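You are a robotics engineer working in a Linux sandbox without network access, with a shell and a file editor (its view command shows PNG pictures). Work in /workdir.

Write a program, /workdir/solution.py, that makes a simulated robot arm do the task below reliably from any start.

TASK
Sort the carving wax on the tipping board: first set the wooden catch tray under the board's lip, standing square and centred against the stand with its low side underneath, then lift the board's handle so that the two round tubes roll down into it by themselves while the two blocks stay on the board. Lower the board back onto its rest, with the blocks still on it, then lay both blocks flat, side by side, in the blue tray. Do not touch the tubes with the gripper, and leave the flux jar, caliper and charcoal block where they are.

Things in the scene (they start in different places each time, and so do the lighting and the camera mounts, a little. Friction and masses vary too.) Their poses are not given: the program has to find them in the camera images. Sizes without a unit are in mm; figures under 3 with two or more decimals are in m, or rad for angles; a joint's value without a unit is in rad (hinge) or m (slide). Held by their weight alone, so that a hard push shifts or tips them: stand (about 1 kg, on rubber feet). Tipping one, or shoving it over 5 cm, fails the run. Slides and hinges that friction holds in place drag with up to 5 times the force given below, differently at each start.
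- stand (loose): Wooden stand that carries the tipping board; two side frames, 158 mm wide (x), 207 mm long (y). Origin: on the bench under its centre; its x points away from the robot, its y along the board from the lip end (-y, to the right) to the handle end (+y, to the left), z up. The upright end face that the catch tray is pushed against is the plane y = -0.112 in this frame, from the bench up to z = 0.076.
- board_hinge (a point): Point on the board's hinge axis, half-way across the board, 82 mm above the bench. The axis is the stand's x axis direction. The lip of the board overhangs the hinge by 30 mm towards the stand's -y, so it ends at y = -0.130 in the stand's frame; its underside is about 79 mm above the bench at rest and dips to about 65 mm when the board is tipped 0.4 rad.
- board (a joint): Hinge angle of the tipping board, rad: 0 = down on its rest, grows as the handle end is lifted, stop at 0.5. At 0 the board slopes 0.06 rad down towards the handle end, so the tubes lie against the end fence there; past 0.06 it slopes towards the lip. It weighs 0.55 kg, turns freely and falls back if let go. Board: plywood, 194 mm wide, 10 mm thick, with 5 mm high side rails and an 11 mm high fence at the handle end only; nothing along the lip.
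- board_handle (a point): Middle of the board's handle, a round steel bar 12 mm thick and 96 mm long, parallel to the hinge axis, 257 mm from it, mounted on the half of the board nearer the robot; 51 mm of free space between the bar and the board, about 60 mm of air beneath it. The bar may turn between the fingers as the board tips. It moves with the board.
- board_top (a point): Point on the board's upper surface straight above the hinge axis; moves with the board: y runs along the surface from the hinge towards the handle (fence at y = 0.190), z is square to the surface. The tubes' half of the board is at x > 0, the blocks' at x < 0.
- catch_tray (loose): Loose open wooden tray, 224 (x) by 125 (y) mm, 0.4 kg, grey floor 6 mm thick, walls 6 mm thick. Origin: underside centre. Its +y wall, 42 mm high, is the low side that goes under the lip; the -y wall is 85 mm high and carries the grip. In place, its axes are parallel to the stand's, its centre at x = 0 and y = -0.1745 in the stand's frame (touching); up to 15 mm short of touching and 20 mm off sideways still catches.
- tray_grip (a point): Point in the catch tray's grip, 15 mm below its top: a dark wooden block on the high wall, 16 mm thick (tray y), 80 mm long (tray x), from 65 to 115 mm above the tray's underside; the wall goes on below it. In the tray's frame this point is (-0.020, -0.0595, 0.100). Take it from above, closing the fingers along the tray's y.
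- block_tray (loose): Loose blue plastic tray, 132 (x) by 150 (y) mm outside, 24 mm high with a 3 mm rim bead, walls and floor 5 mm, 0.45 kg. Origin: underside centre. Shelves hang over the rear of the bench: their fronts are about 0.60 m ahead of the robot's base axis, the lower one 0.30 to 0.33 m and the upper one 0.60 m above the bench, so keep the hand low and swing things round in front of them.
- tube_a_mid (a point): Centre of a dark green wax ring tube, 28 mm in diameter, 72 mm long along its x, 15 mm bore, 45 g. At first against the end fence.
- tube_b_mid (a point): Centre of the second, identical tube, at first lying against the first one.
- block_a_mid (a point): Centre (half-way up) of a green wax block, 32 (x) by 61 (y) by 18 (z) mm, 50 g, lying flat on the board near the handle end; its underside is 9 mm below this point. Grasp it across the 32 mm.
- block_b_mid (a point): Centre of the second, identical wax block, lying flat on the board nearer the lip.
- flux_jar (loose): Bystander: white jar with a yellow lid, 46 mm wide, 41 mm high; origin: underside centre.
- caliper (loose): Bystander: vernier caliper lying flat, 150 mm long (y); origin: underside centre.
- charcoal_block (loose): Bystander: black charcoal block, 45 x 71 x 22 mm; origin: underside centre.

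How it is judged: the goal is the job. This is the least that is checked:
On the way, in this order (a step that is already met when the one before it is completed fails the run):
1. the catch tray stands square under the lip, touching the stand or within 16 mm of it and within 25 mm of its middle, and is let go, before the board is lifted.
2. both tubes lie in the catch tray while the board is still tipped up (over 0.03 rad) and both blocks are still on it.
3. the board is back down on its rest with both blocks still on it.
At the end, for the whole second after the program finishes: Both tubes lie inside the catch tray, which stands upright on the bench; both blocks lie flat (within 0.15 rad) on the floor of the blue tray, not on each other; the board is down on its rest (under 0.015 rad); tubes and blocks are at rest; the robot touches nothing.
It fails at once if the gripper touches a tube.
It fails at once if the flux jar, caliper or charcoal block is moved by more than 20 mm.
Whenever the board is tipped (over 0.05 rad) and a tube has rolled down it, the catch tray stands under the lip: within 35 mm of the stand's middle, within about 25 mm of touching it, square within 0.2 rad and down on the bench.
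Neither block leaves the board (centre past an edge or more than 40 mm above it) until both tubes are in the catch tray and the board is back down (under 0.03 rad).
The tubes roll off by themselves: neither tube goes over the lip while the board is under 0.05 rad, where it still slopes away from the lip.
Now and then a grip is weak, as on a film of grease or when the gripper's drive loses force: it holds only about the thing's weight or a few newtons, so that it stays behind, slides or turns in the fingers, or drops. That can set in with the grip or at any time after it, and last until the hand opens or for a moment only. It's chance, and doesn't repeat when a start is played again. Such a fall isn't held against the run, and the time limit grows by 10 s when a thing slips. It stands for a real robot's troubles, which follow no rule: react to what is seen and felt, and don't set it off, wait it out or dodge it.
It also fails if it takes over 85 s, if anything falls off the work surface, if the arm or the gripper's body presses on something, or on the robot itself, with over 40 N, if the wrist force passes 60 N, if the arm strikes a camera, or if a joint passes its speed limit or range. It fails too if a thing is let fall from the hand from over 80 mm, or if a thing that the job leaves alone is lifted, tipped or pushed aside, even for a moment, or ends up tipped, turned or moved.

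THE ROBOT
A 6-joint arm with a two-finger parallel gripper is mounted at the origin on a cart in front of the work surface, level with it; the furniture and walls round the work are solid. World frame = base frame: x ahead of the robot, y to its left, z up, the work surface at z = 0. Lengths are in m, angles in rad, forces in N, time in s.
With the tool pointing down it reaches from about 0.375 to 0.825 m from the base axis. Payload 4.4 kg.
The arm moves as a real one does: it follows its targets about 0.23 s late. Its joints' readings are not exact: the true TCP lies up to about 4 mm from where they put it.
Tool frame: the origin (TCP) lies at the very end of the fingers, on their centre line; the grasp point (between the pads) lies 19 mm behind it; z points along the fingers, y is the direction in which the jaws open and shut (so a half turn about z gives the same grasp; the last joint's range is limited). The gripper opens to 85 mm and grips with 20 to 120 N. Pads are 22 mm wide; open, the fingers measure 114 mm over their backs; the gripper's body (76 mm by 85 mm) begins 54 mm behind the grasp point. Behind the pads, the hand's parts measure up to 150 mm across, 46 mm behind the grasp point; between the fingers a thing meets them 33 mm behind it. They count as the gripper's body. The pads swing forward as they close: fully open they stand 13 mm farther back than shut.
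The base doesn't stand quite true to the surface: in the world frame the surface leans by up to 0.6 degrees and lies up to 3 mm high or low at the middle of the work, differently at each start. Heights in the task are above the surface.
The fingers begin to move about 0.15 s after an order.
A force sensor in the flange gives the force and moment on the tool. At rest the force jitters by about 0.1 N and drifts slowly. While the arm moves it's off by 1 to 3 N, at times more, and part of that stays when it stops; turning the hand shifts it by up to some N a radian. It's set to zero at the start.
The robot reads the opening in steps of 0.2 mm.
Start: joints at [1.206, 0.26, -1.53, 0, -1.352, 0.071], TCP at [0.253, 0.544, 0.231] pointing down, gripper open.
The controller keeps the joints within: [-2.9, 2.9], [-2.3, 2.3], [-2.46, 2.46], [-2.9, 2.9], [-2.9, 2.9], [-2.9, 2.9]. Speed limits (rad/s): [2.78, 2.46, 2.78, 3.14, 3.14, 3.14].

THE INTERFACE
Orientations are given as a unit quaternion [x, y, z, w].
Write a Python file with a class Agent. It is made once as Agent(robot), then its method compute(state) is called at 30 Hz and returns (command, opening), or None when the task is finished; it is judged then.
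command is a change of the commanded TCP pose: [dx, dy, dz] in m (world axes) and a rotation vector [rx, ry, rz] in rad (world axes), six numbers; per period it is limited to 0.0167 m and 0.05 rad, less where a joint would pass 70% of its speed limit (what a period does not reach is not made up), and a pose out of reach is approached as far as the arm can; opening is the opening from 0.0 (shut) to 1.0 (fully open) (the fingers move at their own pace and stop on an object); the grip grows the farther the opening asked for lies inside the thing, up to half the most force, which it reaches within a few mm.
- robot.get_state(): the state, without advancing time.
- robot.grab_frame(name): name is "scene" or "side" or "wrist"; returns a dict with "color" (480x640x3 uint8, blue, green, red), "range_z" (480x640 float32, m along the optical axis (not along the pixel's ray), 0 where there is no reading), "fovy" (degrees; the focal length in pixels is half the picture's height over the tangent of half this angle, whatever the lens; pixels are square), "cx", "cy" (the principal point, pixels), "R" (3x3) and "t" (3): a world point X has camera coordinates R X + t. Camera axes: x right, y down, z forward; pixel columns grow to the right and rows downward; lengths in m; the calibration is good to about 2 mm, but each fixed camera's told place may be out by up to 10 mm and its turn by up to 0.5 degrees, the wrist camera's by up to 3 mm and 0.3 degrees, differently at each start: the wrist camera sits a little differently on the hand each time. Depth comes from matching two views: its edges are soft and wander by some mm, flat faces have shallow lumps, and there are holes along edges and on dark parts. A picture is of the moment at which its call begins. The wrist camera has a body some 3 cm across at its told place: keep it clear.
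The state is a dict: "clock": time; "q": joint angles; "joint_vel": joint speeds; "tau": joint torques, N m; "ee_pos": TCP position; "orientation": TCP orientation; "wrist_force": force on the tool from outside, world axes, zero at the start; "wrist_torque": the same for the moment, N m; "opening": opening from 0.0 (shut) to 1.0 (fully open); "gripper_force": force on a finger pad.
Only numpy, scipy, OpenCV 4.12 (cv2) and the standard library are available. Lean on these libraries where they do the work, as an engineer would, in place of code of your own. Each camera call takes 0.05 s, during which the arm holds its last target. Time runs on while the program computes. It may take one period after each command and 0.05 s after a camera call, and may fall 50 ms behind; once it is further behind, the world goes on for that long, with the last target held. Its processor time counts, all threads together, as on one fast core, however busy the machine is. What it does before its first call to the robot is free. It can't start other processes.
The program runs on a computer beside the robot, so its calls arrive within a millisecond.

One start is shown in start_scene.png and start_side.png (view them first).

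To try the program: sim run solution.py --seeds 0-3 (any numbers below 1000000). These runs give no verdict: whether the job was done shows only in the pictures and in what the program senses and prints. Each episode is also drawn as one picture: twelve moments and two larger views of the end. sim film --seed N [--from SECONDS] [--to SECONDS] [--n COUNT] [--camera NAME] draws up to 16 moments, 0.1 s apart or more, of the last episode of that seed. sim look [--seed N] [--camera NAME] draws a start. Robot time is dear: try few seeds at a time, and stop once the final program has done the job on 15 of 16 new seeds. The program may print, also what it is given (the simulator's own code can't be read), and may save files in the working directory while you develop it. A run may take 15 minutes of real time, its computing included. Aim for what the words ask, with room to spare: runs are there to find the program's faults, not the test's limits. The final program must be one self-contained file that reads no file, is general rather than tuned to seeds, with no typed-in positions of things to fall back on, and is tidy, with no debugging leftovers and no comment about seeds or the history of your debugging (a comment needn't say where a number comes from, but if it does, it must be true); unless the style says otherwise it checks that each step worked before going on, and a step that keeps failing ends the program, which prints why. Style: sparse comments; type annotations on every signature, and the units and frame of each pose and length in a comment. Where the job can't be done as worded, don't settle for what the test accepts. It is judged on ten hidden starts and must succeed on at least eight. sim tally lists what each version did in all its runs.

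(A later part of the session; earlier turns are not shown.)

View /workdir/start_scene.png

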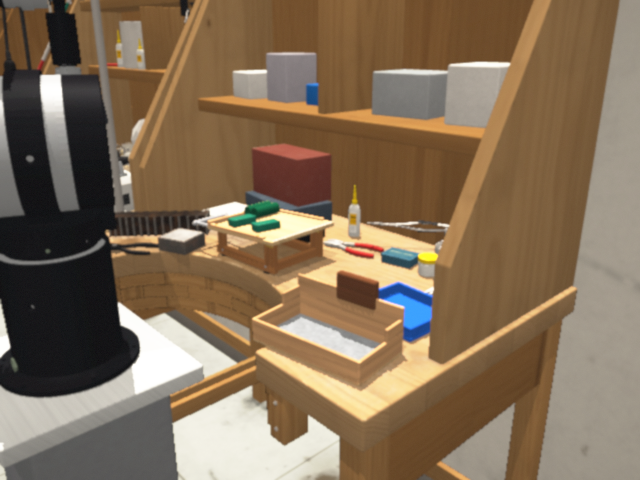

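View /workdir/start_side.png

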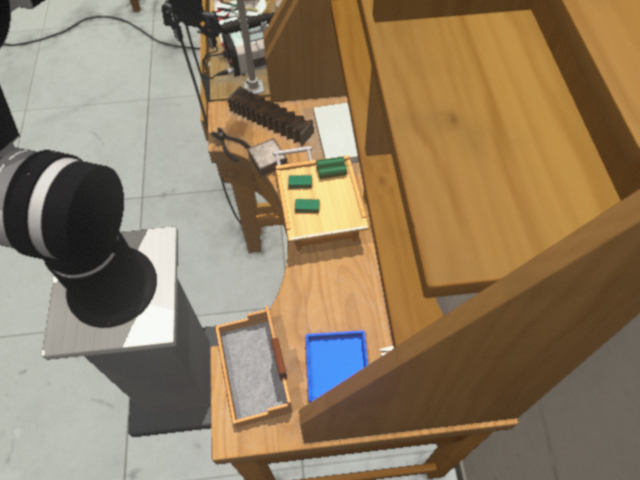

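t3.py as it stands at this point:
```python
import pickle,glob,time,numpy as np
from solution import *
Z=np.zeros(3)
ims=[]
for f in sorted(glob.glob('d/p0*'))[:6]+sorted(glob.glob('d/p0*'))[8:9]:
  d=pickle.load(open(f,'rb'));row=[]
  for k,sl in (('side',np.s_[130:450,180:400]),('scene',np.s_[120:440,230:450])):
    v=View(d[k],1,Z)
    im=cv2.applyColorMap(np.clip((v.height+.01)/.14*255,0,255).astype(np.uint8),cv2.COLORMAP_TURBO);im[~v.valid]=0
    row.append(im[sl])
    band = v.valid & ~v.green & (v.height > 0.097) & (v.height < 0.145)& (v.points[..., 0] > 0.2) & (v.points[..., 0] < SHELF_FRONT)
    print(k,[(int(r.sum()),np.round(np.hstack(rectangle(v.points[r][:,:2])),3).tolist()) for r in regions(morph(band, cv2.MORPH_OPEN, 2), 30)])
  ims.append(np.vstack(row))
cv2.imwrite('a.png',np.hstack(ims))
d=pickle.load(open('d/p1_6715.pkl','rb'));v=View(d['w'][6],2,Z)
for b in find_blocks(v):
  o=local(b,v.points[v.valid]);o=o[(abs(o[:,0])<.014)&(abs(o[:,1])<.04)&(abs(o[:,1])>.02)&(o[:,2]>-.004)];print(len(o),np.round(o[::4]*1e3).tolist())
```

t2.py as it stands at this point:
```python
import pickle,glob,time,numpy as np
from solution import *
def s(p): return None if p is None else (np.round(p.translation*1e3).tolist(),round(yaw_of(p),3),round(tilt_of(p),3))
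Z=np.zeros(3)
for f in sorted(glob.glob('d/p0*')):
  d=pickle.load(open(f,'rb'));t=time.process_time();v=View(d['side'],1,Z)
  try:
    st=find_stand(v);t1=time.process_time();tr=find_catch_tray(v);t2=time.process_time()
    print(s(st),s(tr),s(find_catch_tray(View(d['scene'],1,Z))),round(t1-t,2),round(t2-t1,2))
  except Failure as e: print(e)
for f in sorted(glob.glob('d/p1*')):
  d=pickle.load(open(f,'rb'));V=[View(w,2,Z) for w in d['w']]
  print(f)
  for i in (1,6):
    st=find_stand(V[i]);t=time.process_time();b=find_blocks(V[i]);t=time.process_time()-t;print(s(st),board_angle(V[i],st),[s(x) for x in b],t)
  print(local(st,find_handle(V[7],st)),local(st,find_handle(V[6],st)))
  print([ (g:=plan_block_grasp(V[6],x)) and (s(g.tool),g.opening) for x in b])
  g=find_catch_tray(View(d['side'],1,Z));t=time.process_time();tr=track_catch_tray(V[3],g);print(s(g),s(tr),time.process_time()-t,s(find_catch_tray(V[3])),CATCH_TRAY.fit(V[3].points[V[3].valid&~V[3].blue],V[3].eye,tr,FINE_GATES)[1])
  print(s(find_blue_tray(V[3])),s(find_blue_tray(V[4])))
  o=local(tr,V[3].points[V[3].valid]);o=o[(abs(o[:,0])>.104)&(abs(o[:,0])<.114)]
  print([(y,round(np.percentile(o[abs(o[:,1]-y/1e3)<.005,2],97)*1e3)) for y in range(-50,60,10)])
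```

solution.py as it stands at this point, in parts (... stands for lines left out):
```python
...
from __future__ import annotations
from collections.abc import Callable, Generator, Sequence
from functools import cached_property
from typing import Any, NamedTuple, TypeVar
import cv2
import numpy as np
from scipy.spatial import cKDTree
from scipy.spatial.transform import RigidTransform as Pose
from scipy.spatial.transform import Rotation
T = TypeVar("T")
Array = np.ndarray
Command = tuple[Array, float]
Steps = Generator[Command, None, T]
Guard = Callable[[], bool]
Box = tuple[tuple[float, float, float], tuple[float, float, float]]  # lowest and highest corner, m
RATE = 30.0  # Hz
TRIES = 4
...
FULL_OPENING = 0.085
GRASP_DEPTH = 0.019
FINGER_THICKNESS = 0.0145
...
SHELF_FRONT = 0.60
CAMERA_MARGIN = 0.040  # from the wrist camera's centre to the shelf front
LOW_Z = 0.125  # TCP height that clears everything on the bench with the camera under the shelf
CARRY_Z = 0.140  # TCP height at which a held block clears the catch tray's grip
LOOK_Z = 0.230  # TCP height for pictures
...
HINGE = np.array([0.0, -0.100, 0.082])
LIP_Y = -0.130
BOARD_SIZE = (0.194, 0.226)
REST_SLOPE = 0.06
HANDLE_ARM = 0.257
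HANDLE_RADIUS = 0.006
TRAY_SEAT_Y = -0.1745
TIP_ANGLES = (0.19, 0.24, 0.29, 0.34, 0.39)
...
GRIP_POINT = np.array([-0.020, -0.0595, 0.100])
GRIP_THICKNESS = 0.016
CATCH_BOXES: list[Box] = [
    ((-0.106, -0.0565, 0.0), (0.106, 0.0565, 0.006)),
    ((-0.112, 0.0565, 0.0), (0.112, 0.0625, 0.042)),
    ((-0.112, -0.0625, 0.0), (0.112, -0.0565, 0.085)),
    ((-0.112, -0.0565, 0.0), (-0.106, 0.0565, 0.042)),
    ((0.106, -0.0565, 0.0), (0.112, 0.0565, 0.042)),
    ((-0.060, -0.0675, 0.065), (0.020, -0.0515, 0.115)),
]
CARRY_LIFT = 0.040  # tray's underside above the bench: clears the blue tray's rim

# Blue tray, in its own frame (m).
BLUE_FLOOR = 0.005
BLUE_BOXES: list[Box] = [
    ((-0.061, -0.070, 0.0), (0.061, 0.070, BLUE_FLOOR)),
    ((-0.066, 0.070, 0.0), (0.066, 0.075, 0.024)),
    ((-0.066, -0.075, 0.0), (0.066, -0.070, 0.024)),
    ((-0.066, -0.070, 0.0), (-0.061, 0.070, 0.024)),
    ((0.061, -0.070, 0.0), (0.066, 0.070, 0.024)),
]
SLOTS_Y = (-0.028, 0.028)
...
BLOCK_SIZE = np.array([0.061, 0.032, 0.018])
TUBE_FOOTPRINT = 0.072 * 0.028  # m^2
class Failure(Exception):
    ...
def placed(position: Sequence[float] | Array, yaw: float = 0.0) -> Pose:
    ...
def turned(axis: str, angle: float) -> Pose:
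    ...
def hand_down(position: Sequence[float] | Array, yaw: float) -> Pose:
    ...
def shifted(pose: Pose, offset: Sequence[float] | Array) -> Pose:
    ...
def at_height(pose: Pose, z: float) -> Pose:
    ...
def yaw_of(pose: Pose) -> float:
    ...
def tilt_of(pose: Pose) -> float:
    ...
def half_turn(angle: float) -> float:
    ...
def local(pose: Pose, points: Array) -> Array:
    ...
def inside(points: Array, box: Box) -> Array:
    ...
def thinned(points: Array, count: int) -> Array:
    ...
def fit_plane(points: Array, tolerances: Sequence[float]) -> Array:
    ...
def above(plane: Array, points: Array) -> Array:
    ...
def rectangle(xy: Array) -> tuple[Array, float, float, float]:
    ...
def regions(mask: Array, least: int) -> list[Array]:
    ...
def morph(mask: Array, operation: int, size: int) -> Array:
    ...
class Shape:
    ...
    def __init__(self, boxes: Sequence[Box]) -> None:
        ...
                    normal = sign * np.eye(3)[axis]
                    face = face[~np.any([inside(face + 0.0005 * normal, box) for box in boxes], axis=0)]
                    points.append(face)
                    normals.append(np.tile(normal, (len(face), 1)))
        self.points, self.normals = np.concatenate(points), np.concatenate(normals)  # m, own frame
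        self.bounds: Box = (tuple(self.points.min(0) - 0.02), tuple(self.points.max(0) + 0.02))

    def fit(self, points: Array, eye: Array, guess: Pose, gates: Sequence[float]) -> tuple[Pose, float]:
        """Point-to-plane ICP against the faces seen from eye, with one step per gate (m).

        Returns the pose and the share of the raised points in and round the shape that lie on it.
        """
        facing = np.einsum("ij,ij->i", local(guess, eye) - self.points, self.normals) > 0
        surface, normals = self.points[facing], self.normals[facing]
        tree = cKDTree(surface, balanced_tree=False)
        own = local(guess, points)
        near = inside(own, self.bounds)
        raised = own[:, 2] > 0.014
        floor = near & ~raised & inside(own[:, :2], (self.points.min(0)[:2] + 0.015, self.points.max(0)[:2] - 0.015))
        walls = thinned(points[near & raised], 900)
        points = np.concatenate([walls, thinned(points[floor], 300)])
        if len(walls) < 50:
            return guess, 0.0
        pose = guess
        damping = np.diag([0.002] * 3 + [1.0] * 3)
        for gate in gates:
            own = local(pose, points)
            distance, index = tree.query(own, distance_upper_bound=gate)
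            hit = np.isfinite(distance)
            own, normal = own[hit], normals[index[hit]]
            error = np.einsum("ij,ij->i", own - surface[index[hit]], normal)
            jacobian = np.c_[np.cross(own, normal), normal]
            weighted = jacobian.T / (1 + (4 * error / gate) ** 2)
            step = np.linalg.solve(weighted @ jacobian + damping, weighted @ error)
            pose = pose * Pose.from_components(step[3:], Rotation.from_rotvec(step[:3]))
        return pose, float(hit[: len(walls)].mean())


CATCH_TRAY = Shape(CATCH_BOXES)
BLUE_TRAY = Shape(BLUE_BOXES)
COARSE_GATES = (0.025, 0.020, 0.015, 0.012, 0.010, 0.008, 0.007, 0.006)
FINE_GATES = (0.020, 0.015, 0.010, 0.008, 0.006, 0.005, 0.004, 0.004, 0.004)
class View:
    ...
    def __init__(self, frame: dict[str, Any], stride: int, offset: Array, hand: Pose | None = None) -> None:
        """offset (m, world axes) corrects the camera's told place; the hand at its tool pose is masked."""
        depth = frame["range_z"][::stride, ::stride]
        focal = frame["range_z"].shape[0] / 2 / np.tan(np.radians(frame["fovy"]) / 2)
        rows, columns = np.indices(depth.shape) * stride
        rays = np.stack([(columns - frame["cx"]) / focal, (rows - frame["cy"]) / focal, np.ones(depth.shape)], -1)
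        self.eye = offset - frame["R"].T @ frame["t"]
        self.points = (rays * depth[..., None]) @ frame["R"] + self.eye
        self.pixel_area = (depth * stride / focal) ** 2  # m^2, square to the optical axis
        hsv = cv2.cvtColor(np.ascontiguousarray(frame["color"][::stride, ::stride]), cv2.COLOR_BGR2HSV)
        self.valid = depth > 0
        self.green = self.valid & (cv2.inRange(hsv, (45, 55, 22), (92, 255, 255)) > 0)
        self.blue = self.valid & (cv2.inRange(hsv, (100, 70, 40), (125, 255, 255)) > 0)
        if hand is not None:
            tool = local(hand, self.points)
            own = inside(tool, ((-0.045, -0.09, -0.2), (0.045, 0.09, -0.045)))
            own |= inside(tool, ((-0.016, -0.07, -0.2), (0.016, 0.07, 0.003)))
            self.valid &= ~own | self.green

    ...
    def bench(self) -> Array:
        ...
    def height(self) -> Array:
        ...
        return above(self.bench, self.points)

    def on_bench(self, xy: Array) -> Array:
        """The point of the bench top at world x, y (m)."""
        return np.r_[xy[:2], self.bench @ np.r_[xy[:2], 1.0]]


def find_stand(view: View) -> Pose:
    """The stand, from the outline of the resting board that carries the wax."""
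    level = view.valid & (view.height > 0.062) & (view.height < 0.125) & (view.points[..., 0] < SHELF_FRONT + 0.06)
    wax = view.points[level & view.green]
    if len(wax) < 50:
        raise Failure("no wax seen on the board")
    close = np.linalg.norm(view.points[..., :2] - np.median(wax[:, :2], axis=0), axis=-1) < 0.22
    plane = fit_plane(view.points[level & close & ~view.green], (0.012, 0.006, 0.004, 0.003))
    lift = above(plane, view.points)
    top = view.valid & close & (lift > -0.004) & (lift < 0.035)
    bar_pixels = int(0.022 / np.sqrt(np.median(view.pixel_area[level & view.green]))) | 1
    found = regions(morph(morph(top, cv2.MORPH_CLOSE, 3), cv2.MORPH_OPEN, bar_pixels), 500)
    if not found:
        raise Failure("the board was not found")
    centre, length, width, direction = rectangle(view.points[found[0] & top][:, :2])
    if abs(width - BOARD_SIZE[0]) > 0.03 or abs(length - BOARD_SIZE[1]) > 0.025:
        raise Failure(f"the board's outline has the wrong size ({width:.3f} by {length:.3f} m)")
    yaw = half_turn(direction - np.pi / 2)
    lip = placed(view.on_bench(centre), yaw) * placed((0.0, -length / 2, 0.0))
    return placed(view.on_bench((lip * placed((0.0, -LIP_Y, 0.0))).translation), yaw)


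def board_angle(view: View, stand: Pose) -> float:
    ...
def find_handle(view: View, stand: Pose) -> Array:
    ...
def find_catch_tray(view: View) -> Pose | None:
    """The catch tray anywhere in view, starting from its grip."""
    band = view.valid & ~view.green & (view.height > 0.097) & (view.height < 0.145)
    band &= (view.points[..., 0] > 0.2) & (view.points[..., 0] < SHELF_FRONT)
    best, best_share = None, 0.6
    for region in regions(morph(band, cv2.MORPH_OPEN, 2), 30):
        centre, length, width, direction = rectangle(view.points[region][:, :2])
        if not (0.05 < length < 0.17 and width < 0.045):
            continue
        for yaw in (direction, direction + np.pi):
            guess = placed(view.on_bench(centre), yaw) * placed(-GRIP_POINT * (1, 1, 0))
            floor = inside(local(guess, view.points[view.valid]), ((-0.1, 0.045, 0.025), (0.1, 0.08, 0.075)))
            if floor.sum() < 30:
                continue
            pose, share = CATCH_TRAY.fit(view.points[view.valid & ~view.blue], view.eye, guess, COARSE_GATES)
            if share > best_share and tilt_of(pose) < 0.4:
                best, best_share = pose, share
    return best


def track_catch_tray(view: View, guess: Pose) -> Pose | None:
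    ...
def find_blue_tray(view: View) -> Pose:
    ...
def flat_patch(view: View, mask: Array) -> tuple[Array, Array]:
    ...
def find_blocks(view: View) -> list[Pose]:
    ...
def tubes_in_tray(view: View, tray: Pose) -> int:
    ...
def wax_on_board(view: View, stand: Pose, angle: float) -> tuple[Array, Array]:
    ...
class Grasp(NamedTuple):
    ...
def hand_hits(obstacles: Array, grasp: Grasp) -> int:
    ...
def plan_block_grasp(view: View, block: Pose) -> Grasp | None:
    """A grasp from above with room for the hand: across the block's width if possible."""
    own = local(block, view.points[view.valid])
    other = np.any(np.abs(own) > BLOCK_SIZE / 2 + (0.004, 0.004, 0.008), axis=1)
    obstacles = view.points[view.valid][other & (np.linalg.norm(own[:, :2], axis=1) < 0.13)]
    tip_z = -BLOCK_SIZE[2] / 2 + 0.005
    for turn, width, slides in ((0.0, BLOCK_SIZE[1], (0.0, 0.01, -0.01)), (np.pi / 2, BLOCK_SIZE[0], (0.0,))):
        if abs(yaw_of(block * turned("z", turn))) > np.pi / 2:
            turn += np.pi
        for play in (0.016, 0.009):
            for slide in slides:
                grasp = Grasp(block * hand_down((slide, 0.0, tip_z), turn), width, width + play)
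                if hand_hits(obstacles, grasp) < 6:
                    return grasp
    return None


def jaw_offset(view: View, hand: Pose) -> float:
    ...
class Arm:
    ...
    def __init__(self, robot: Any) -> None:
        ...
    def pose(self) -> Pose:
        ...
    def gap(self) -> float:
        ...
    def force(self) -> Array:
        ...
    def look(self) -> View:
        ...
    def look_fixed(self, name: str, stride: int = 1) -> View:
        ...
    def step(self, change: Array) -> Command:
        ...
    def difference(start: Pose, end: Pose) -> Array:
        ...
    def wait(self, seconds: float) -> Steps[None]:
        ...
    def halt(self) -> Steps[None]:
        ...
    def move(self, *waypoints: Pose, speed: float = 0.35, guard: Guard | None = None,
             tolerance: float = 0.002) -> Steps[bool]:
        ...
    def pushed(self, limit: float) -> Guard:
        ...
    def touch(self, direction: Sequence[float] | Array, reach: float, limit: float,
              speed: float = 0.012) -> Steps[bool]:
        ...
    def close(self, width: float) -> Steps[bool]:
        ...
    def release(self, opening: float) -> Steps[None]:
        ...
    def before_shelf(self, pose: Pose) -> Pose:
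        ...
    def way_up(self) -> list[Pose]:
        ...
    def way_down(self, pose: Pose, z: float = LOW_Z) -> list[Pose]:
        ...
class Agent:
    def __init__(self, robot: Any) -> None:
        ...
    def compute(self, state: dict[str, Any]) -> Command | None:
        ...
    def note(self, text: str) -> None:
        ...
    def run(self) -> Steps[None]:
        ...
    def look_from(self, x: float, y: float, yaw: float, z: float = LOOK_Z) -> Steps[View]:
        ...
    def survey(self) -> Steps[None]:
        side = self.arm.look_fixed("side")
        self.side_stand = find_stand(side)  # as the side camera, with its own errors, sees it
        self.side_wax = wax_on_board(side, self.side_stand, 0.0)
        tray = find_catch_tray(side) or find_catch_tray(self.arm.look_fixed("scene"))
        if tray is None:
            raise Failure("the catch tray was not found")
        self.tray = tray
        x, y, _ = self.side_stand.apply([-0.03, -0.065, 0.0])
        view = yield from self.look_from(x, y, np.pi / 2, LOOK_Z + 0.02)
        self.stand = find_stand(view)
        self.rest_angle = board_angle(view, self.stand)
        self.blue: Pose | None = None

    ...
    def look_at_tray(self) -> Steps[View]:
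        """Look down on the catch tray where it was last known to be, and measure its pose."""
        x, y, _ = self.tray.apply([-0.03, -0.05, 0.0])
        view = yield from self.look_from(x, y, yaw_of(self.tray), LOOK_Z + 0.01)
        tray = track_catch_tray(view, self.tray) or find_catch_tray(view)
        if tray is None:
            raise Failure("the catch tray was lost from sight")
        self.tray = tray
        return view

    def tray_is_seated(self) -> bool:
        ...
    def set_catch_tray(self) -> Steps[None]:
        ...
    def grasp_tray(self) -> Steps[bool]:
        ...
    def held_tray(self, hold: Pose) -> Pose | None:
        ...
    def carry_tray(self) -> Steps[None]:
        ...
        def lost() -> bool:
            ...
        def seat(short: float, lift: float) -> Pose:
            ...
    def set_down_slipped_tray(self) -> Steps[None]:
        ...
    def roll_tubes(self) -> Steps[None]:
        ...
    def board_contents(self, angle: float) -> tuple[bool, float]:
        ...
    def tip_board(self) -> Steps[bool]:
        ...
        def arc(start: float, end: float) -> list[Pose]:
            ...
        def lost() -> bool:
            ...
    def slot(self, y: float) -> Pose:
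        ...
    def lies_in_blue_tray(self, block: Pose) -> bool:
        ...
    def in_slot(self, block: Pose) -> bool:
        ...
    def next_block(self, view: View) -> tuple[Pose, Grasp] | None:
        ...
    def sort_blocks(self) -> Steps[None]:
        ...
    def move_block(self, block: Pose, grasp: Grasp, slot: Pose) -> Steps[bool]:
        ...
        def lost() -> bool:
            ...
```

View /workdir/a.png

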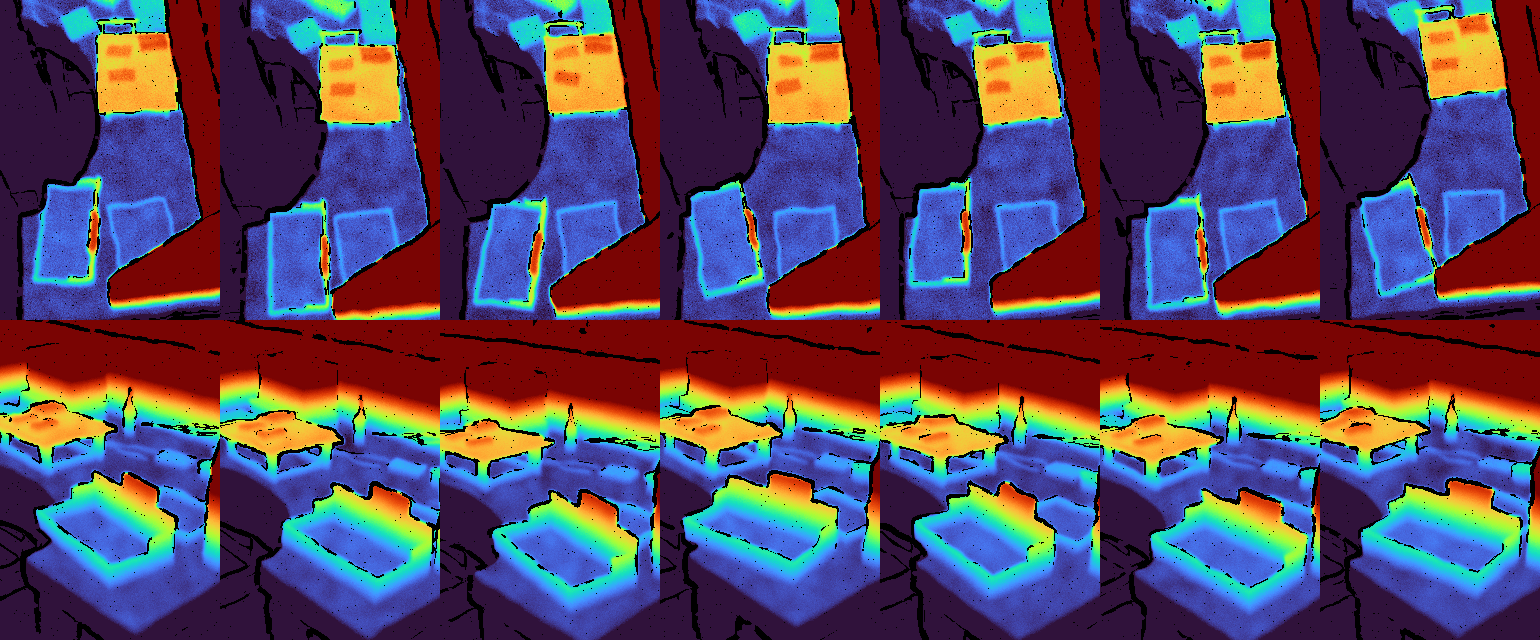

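```bash
cd /workdir; python3 - <<'E'
s=open('solution.py').read()
def rep(a,b,n=1):
    global s
    assert s.count(a)>=1,a
    s=s.replace(a,b)
rep("regions(morph(band, cv2.MORPH_OPEN, 2), 30)","regions(band, 30)")
rep("self.valid &= ~own | self.green","self.valid &= ~morph(own & self.valid, cv2.MORPH_DILATE, 5) | self.green")
rep("def find_stand(view: View) -> Pose:\n    \"\"\"The stand, from the outline of the resting board that carries the wax.\"\"\"",
    "def find_stand(view: View, tolerance: float) -> Pose:\n    \"\"\"The stand, from the outline of the resting board, which must be the right size to a tolerance (m).\"\"\"")
rep("if abs(width - BOARD_SIZE[0]) > 0.03 or abs(length - BOARD_SIZE[1]) > 0.025:","if max(abs(width - BOARD_SIZE[0]), abs(length - BOARD_SIZE[1])) > tolerance:")
rep("int(0.022 /","int(0.032 /")
rep("find_stand(side)","find_stand(side, 0.05)");rep("self.stand = find_stand(view)","self.stand = find_stand(view, 0.015)")
rep("""        tray = find_catch_tray(side) or find_catch_tray(self.arm.look_fixed("scene"))
""","""        tray = find_catch_tray(self.arm.look_fixed("scene"))
        if tray is None:
            tray = find_catch_tray(side)
""")
rep("""        tray = track_catch_tray(view, self.tray) or find_catch_tray(view)
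""","""        tray = track_catch_tray(view, self.tray)
        if tray is None:
            tray = find_catch_tray(view)
""")
open('solution.py','w').write(s)
s=open('t2.py').read()
rep("st=find_stand(v)","st=find_stand(v,.05)");rep("find_stand(V[i])","find_stand(V[i],.015)")
rep("V=[View(w,2,Z) for w in d['w']]","h=np.pi/2;V=[View(w,2,Z,hand_down(p,y)) for w,(p,y) in zip(d['w'],[((.45,.24,.22),h),((.47,.12,.25),h),((.47,0,.22),h),((.40,-.24,.24),h),((.45,-.22,.2),0),((.46,-.03,.2),0),((.47,.14,.2),0),((.47,.28,.17),0)])]")
open('t2.py','w').write(s)
E
OMP_NUM_THREADS=1 python3 t2.py
```

```text
([531.0, 145.0, 3.0], -0.066, 0.0) ([342.0, -245.0, 5.0], 1.432, 0.043) ([339.0, -240.0, 7.0], 1.421, 0.028) 0.06 0.1
([528.0, 143.0, 9.0], -0.036, 0.0) ([362.0, -281.0, 9.0], 1.559, 0.088) ([346.0, -280.0, -7.0], 1.571, 0.01) 0.04 0.17
([530.0, 165.0, 6.0], -0.022, 0.0) ([339.0, -273.0, 2.0], 1.387, 0.034) ([344.0, -273.0, -5.0], 1.402, 0.013) 0.03 0.13
([533.0, 140.0, 9.0], -0.031, 0.0) ([328.0, -233.0, 10.0], 1.76, 0.059) ([333.0, -243.0, 12.0], 1.753, 0.018) 0.04 0.09
([529.0, 126.0, -4.0], 0.046, 0.0) ([329.0, -241.0, -4.0], 1.495, 0.045) ([324.0, -236.0, -7.0], 1.498, 0.023) 0.04 0.14
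([539.0, 140.0, 6.0], -0.048, 0.0) ([351.0, -274.0, 7.0], 1.568, 0.05) ([345.0, -278.0, 12.0], 1.57, 0.003) 0.04 0.18
([526.0, 173.0, 6.0], -0.043, 0.0) ([331.0, -277.0, 3.0], 1.383, 0.064) ([328.0, -281.0, -2.0], 1.384, 0.014) 0.03 0.13
([537.0, 141.0, 7.0], -0.074, 0.0) ([342.0, -256.0, 2.0], 1.677, 0.061) ([329.0, -258.0, -0.0], 1.678, 0.04) 0.03 0.12
([534.0, 169.0, -4.0], 0.068, 0.0) None None 0.03 0.11
([526.0, 139.0, -6.0], -0.005, 0.0) ([326.0, -241.0, -3.0], 1.757, 0.037) None 0.03 0.08
([526.0, 134.0, 3.0], -0.089, 0.0) ([317.0, -278.0, 2.0], 1.63, 0.022) None 0.04 0.2
([528.0, 161.0, 2.0], 0.038, 0.0) ([350.0, -295.0, 6.0], 1.476, 0.037) ([357.0, -286.0, 5.0], 1.484, 0.014) 0.03 0.12
d/p1_6715.pkl
([526.0, 129.0, -3.0], -0.07, 0.0) 0.00408993013979031 [([485.0, 167.0, 85.0], 0.001, 0.082), ([486.0, 90.0, 89.0], -0.228, 0.069)] 0.01937860800000024
([521.0, 130.0, -3.0], -0.066, 0.0) 0.00039428161999228994 [([483.0, 92.0, 90.0], -0.237, 0.093), ([482.0, 170.0, 85.0], 0.016, 0.065)] 0.01860115699999998
[-0.0432946   0.15690407  0.06843318] [-0.04451809  0.15599354  0.06744605]
[None, None]
([342.0, -256.0, 2.0], 1.677, 0.061) ([332.0, -268.0, -6.0], 1.687, 0.011) 0.02354951999999999 ([333.0, -268.0, -6.0], 1.686, 0.005) 0.7866400797607178
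([505.0, -256.0, -5.0], 0.037, 0.0) ([501.0, -254.0, -4.0], 0.04, 0.0)
[(-50, 67), (-40, 64), (-30, 65), (-20, 64), (-10, 57), (0, 42), (10, 42), (20, 42), (30, 42), (40, 41), (50, 42)]
d/p1_6935.pkl
([526.0, 171.0, -2.0], 0.08, 0.0) -0.003844089157332059 [([479.0, 204.0, 86.0], 0.051, 0.091), ([484.0, 121.0, 92.0], -0.039, 0.089)] 0.015753196000000358
([527.0, 174.0, -1.0], 0.081, 0.0) -0.002196699686412333 [([481.0, 208.0, 87.0], 0.05, 0.069), ([485.0, 125.0, 92.0], -0.05, 0.071)] 0.020460888000000566
[-0.04160004  0.15454599  0.06739507] [-0.04338266  0.15344408  0.06684422]
[None, None]
Traceback (most recent call last):
  File "/workdir/t2.py", line 18, in <module>
    g=find_catch_tray(View(d['side'],1,Z));t=time.process_time();tr=track_catch_tray(V[3],g);print(s(g),s(tr),time.process_time()-t,s(find_catch_tray(V[3])),CATCH_TRAY.fit(V[3].points[V[3].valid&~V[3].blue],V[3].eye,tr,FINE_GATES)[1])
                                                                    ~~~~~~~~~~~~~~~~^^^^^^^^
  File "/workdir/solution.py", line 333, in track_catch_tray
    pose, share = CATCH_TRAY.fit(view.points[view.valid & ~view.blue & ~view.green], view.eye, guess, FINE_GATES)
                  ~~~~~~~~~~~~~~^^^^^^^^^^^^^^^^^^^^^^^^^^^^^^^^^^^^^^^^^^^^^^^^^^^^^^^^^^^^^^^^^^^^^^^^^^^^^^^^^
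  File "/workdir/solution.py", line 197, in fit
    facing = np.einsum("ij,ij->i", local(guess, eye) - self.points, self.normals) > 0
                                   ~~~~~^^^^^^^^^^^^
  File "/workdir/solution.py", line 125, in local
    matrix = pose.as_matrix()
             ^^^^^^^^^^^^^^
AttributeError: 'NoneType' object has no attribute 'as_matrix'
```

```bash
cd /workdir; cat > ed.py <<'E'
class F:
    def __init__(s,p): s.p=p; s.s=open(p).read()
    def __call__(s,a,b):
        assert s.s.count(a)==1,(s.s.count(a),a)
        s.s=s.s.replace(a,b); open(s.p,'w').write(s.s)
rep=F('solution.py')
E
python3 - <<'E'
from ed import *
rep("""    ((-0.060, -0.0675, 0.065)""","""    ((-0.112, -0.0565, 0.042), (-0.106, -0.012, 0.065)),
    ((0.106, -0.0565, 0.042), (0.112, -0.012, 0.065)),
    ((-0.060, -0.0675, 0.065)""")
rep("Returns the pose and the share of the raised points in and round the shape that lie on it.","Returns the pose and the share of the raised points within its outline that lie on its faces.")
rep("""        return pose, float(hit[: len(walls)].mean())""","""        within = inside(local(pose, walls)[:, :2], self.outline(0.004))
        return pose, float(hit[: len(walls)][within].sum() / max(within.sum(), 0.3 * len(walls)))""")
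rep("""inside(own[:, :2], (self.points.min(0)[:2] + 0.015, self.points.max(0)[:2] - 0.015))""","inside(own[:, :2], self.outline(-0.015))")
rep("""    def fit(self""","""    def outline(self, margin: float) -> tuple[Array, Array]:
        \"\"\"Lowest and highest x, y (m, own frame), widened by a margin (m).\"\"\"
        return self.points.min(0)[:2] - margin, self.points.max(0)[:2] + margin

    def fit(self""")
rep("""    own = local(block, view.points[view.valid])
    other""","""    if tilt_of(block) < 0.15:
        block = placed(block.translation, yaw_of(block))
    points = view.points[view.valid & (view.points[..., 2] < block.translation[2] + 0.11)]
    own = local(block, points)
    other""")
rep("obstacles = view.points[view.valid][other","obstacles = points[other")
E
cat > t3.py <<'E'
import pickle,glob,time,numpy as np
import solution as S
from solution import *
Z=np.zeros(3)
def s(p): return None if p is None else (np.round(p.translation*1e3).tolist(),round(yaw_of(p),2),round(tilt_of(p),2))
of=S.CATCH_TRAY.fit
def fit(*a):
    r=of(*a);print('  ',s(r[0]),round(r[1],2),end='');return r
S.CATCH_TRAY.fit=fit
for f in sorted(glob.glob('d/p0*')):
  d=pickle.load(open(f,'rb'))
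  for k in ('side','scene'):
    print(k,end='');v=View(d[k],1,Z);r=find_catch_tray(v);print(' ->',r is not None)
    if r is None:
      band = v.valid & ~v.green & (v.height > 0.097) & (v.height < 0.145)& (v.points[..., 0] > 0.2) & (v.points[..., 0] < SHELF_FRONT)
      print([(int(r.sum()),np.round(np.hstack(rectangle(v.points[r][:,:2])),3).tolist()) for r in regions(band,30)])
d=pickle.load(open('d/p1_6715.pkl','rb'));v=View(d['w'][6],2,Z,hand_down((.47,.14,.2),0))
for b in find_blocks(v):
  print(plan_block_grasp(v,b))
  o=local(b,v.points[v.valid]);o=o[(abs(o[:,0])<.014)&(abs(o[:,1])<.04)&(abs(o[:,1])>.02)&(o[:,2]>-.004)];print(len(o),np.round(o[::max(1,len(o)//12)]*1e3).tolist())
E
python3 t3.py
```

```text
side   ([341.0, -245.0, 4.0], 1.43, 0.03) 0.79 -> True
scene   ([339.0, -240.0, 7.0], 1.42, 0.03) 0.92 -> True
side   ([361.0, -280.0, 9.0], 1.56, 0.07) 0.8   ([485.0, -308.0, 11.0], -1.59, 0.14) 0.5 -> True
scene   ([346.0, -280.0, -7.0], 1.57, 0.01) 0.93   ([466.0, -308.0, -8.0], -1.58, 0.01) 0.59 -> True
side   ([338.0, -273.0, 1.0], 1.39, 0.02) 0.79   ([452.0, -332.0, -4.0], -1.76, 0.06) 0.48 -> True
scene   ([344.0, -273.0, -5.0], 1.4, 0.02) 0.93   ([454.0, -329.0, -11.0], -1.75, 0.03) 0.51 -> True
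side   ([327.0, -232.0, 9.0], 1.76, 0.05) 0.8 -> True
scene   ([333.0, -243.0, 12.0], 1.75, 0.02) 0.93 -> True
side   ([491.0, 495.0, -8.0], 3.11, 0.13) 0.44   ([328.0, -241.0, -5.0], 1.49, 0.03) 0.81 -> True
scene   ([324.0, -236.0, -7.0], 1.5, 0.02) 0.92 -> True
side   ([486.0, 510.0, 7.0], 3.07, 0.12) 0.47   ([350.0, -274.0, 6.0], 1.57, 0.02) 0.78 -> True
scene   ([345.0, -278.0, 12.0], 1.57, 0.0) 0.94 -> True
side   ([330.0, -277.0, 2.0], 1.38, 0.05) 0.81   ([440.0, -337.0, -2.0], -1.77, 0.06) 0.5 -> True
scene   ([328.0, -280.0, -2.0], 1.39, 0.02) 0.94   ([437.0, -338.0, -10.0], -1.76, 0.03) 0.52 -> True
side   ([341.0, -256.0, 2.0], 1.68, 0.07) 0.81 -> True
scene   ([329.0, -257.0, -1.0], 1.68, 0.04) 0.93 -> True
side   ([345.0, -280.0, -1.0], 1.76, 0.03) 0.64 -> True
scene -> False
[(2118, [0.512, -0.419, 0.172, 0.04, -0.217]), (1523, [0.466, 0.618, 0.263, 0.147, -0.891]), (469, [0.425, -0.274, 0.093, 0.046, -1.4])]
side   ([324.0, -241.0, -4.0], 1.76, 0.0) 0.8 -> True
scene -> False
[(2248, [0.509, -0.39, 0.183, 0.059, 0.001]), (1459, [0.442, 0.678, 0.316, 0.237, -1.26]), (444, [0.401, -0.251, 0.082, 0.046, -1.401])]
side   ([461.0, 670.0, 13.0], -1.44, 0.01) 0.27   ([342.0, 677.0, 7.0], 1.71, 0.07) 0.14   ([317.0, -277.0, 2.0], 1.63, 0.02) 0.78 -> True
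scene -> False
[(2158, [0.51, -0.385, 0.18, 0.092, -0.011]), (1439, [0.462, 0.604, 0.254, 0.167, -0.926]), (523, [0.397, -0.299, 0.098, 0.047, 1.545])]
side   ([349.0, -295.0, 6.0], 1.48, 0.03) 0.78   ([468.0, -339.0, 4.0], -1.66, 0.06) 0.38 -> True
scene   ([357.0, -286.0, 5.0], 1.48, 0.01) 0.93   ([475.0, -310.0, 10.0], -1.65, 0.06) 0.61 -> True
Grasp(tool=RigidTransform.from_matrix(array([[ 9.71962917e-01, -2.35134190e-01, -2.87956333e-17,
                                    4.83356692e-01],
                                  [-2.35134190e-01, -9.71962917e-01, -1.19031128e-16,
                                    9.23141311e-02],
                                  [ 0.00000000e+00,  1.22464680e-16, -1.00000000e+00,
                                    8.55223816e-02],
                                  [ 0.00000000e+00,  0.00000000e+00,  0.00000000e+00,
                                    1.00000000e+00]])), width=np.float64(0.032), opening=np.float64(0.048))
93 [[-1.0, -22.0, 168.0], [1.0, -36.0, 170.0], [-5.0, -30.0, 171.0], [-5.0, -31.0, 173.0], [-5.0, -31.0, 176.0], [1.0, -35.0, 184.0], [-11.0, -35.0, 177.0], [0.0, -32.0, 190.0], [-0.0, -32.0, 192.0], [0.0, -34.0, 193.0], [2.0, -38.0, 194.0], [-3.0, -33.0, 194.0], [-4.0, -33.0, 194.0], [-9.0, 37.0, 213.0]]
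Grasp(tool=RigidTransform.from_matrix(array([[ 9.99877382e-01,  1.56595197e-02,  1.91773807e-18,
                                    4.81990106e-01],
                                  [ 1.56595197e-02, -9.99877382e-01, -1.22449664e-16,
                                    1.69534082e-01],
                                  [ 0.00000000e+00,  1.22464680e-16, -1.00000000e+00,
                                    8.10031304e-02],
                                  [ 0.00000000e+00,  0.00000000e+00,  0.00000000e+00,
                                    1.00000000e+00]])), width=np.float64(0.032), opening=np.float64(0.048))
88 [[-6.0, 23.0, 179.0], [-5.0, 28.0, 186.0], [-5.0, 24.0, 192.0], [-9.0, -39.0, 189.0], [-3.0, -20.0, 198.0], [-7.0, 22.0, 198.0], [-3.0, -23.0, 202.0], [-6.0, 23.0, 202.0], [-2.0, -24.0, 205.0], [-7.0, -30.0, 202.0], [1.0, -29.0, 209.0], [-8.0, -34.0, 202.0], [-0.0, -25.0, 210.0]]
```

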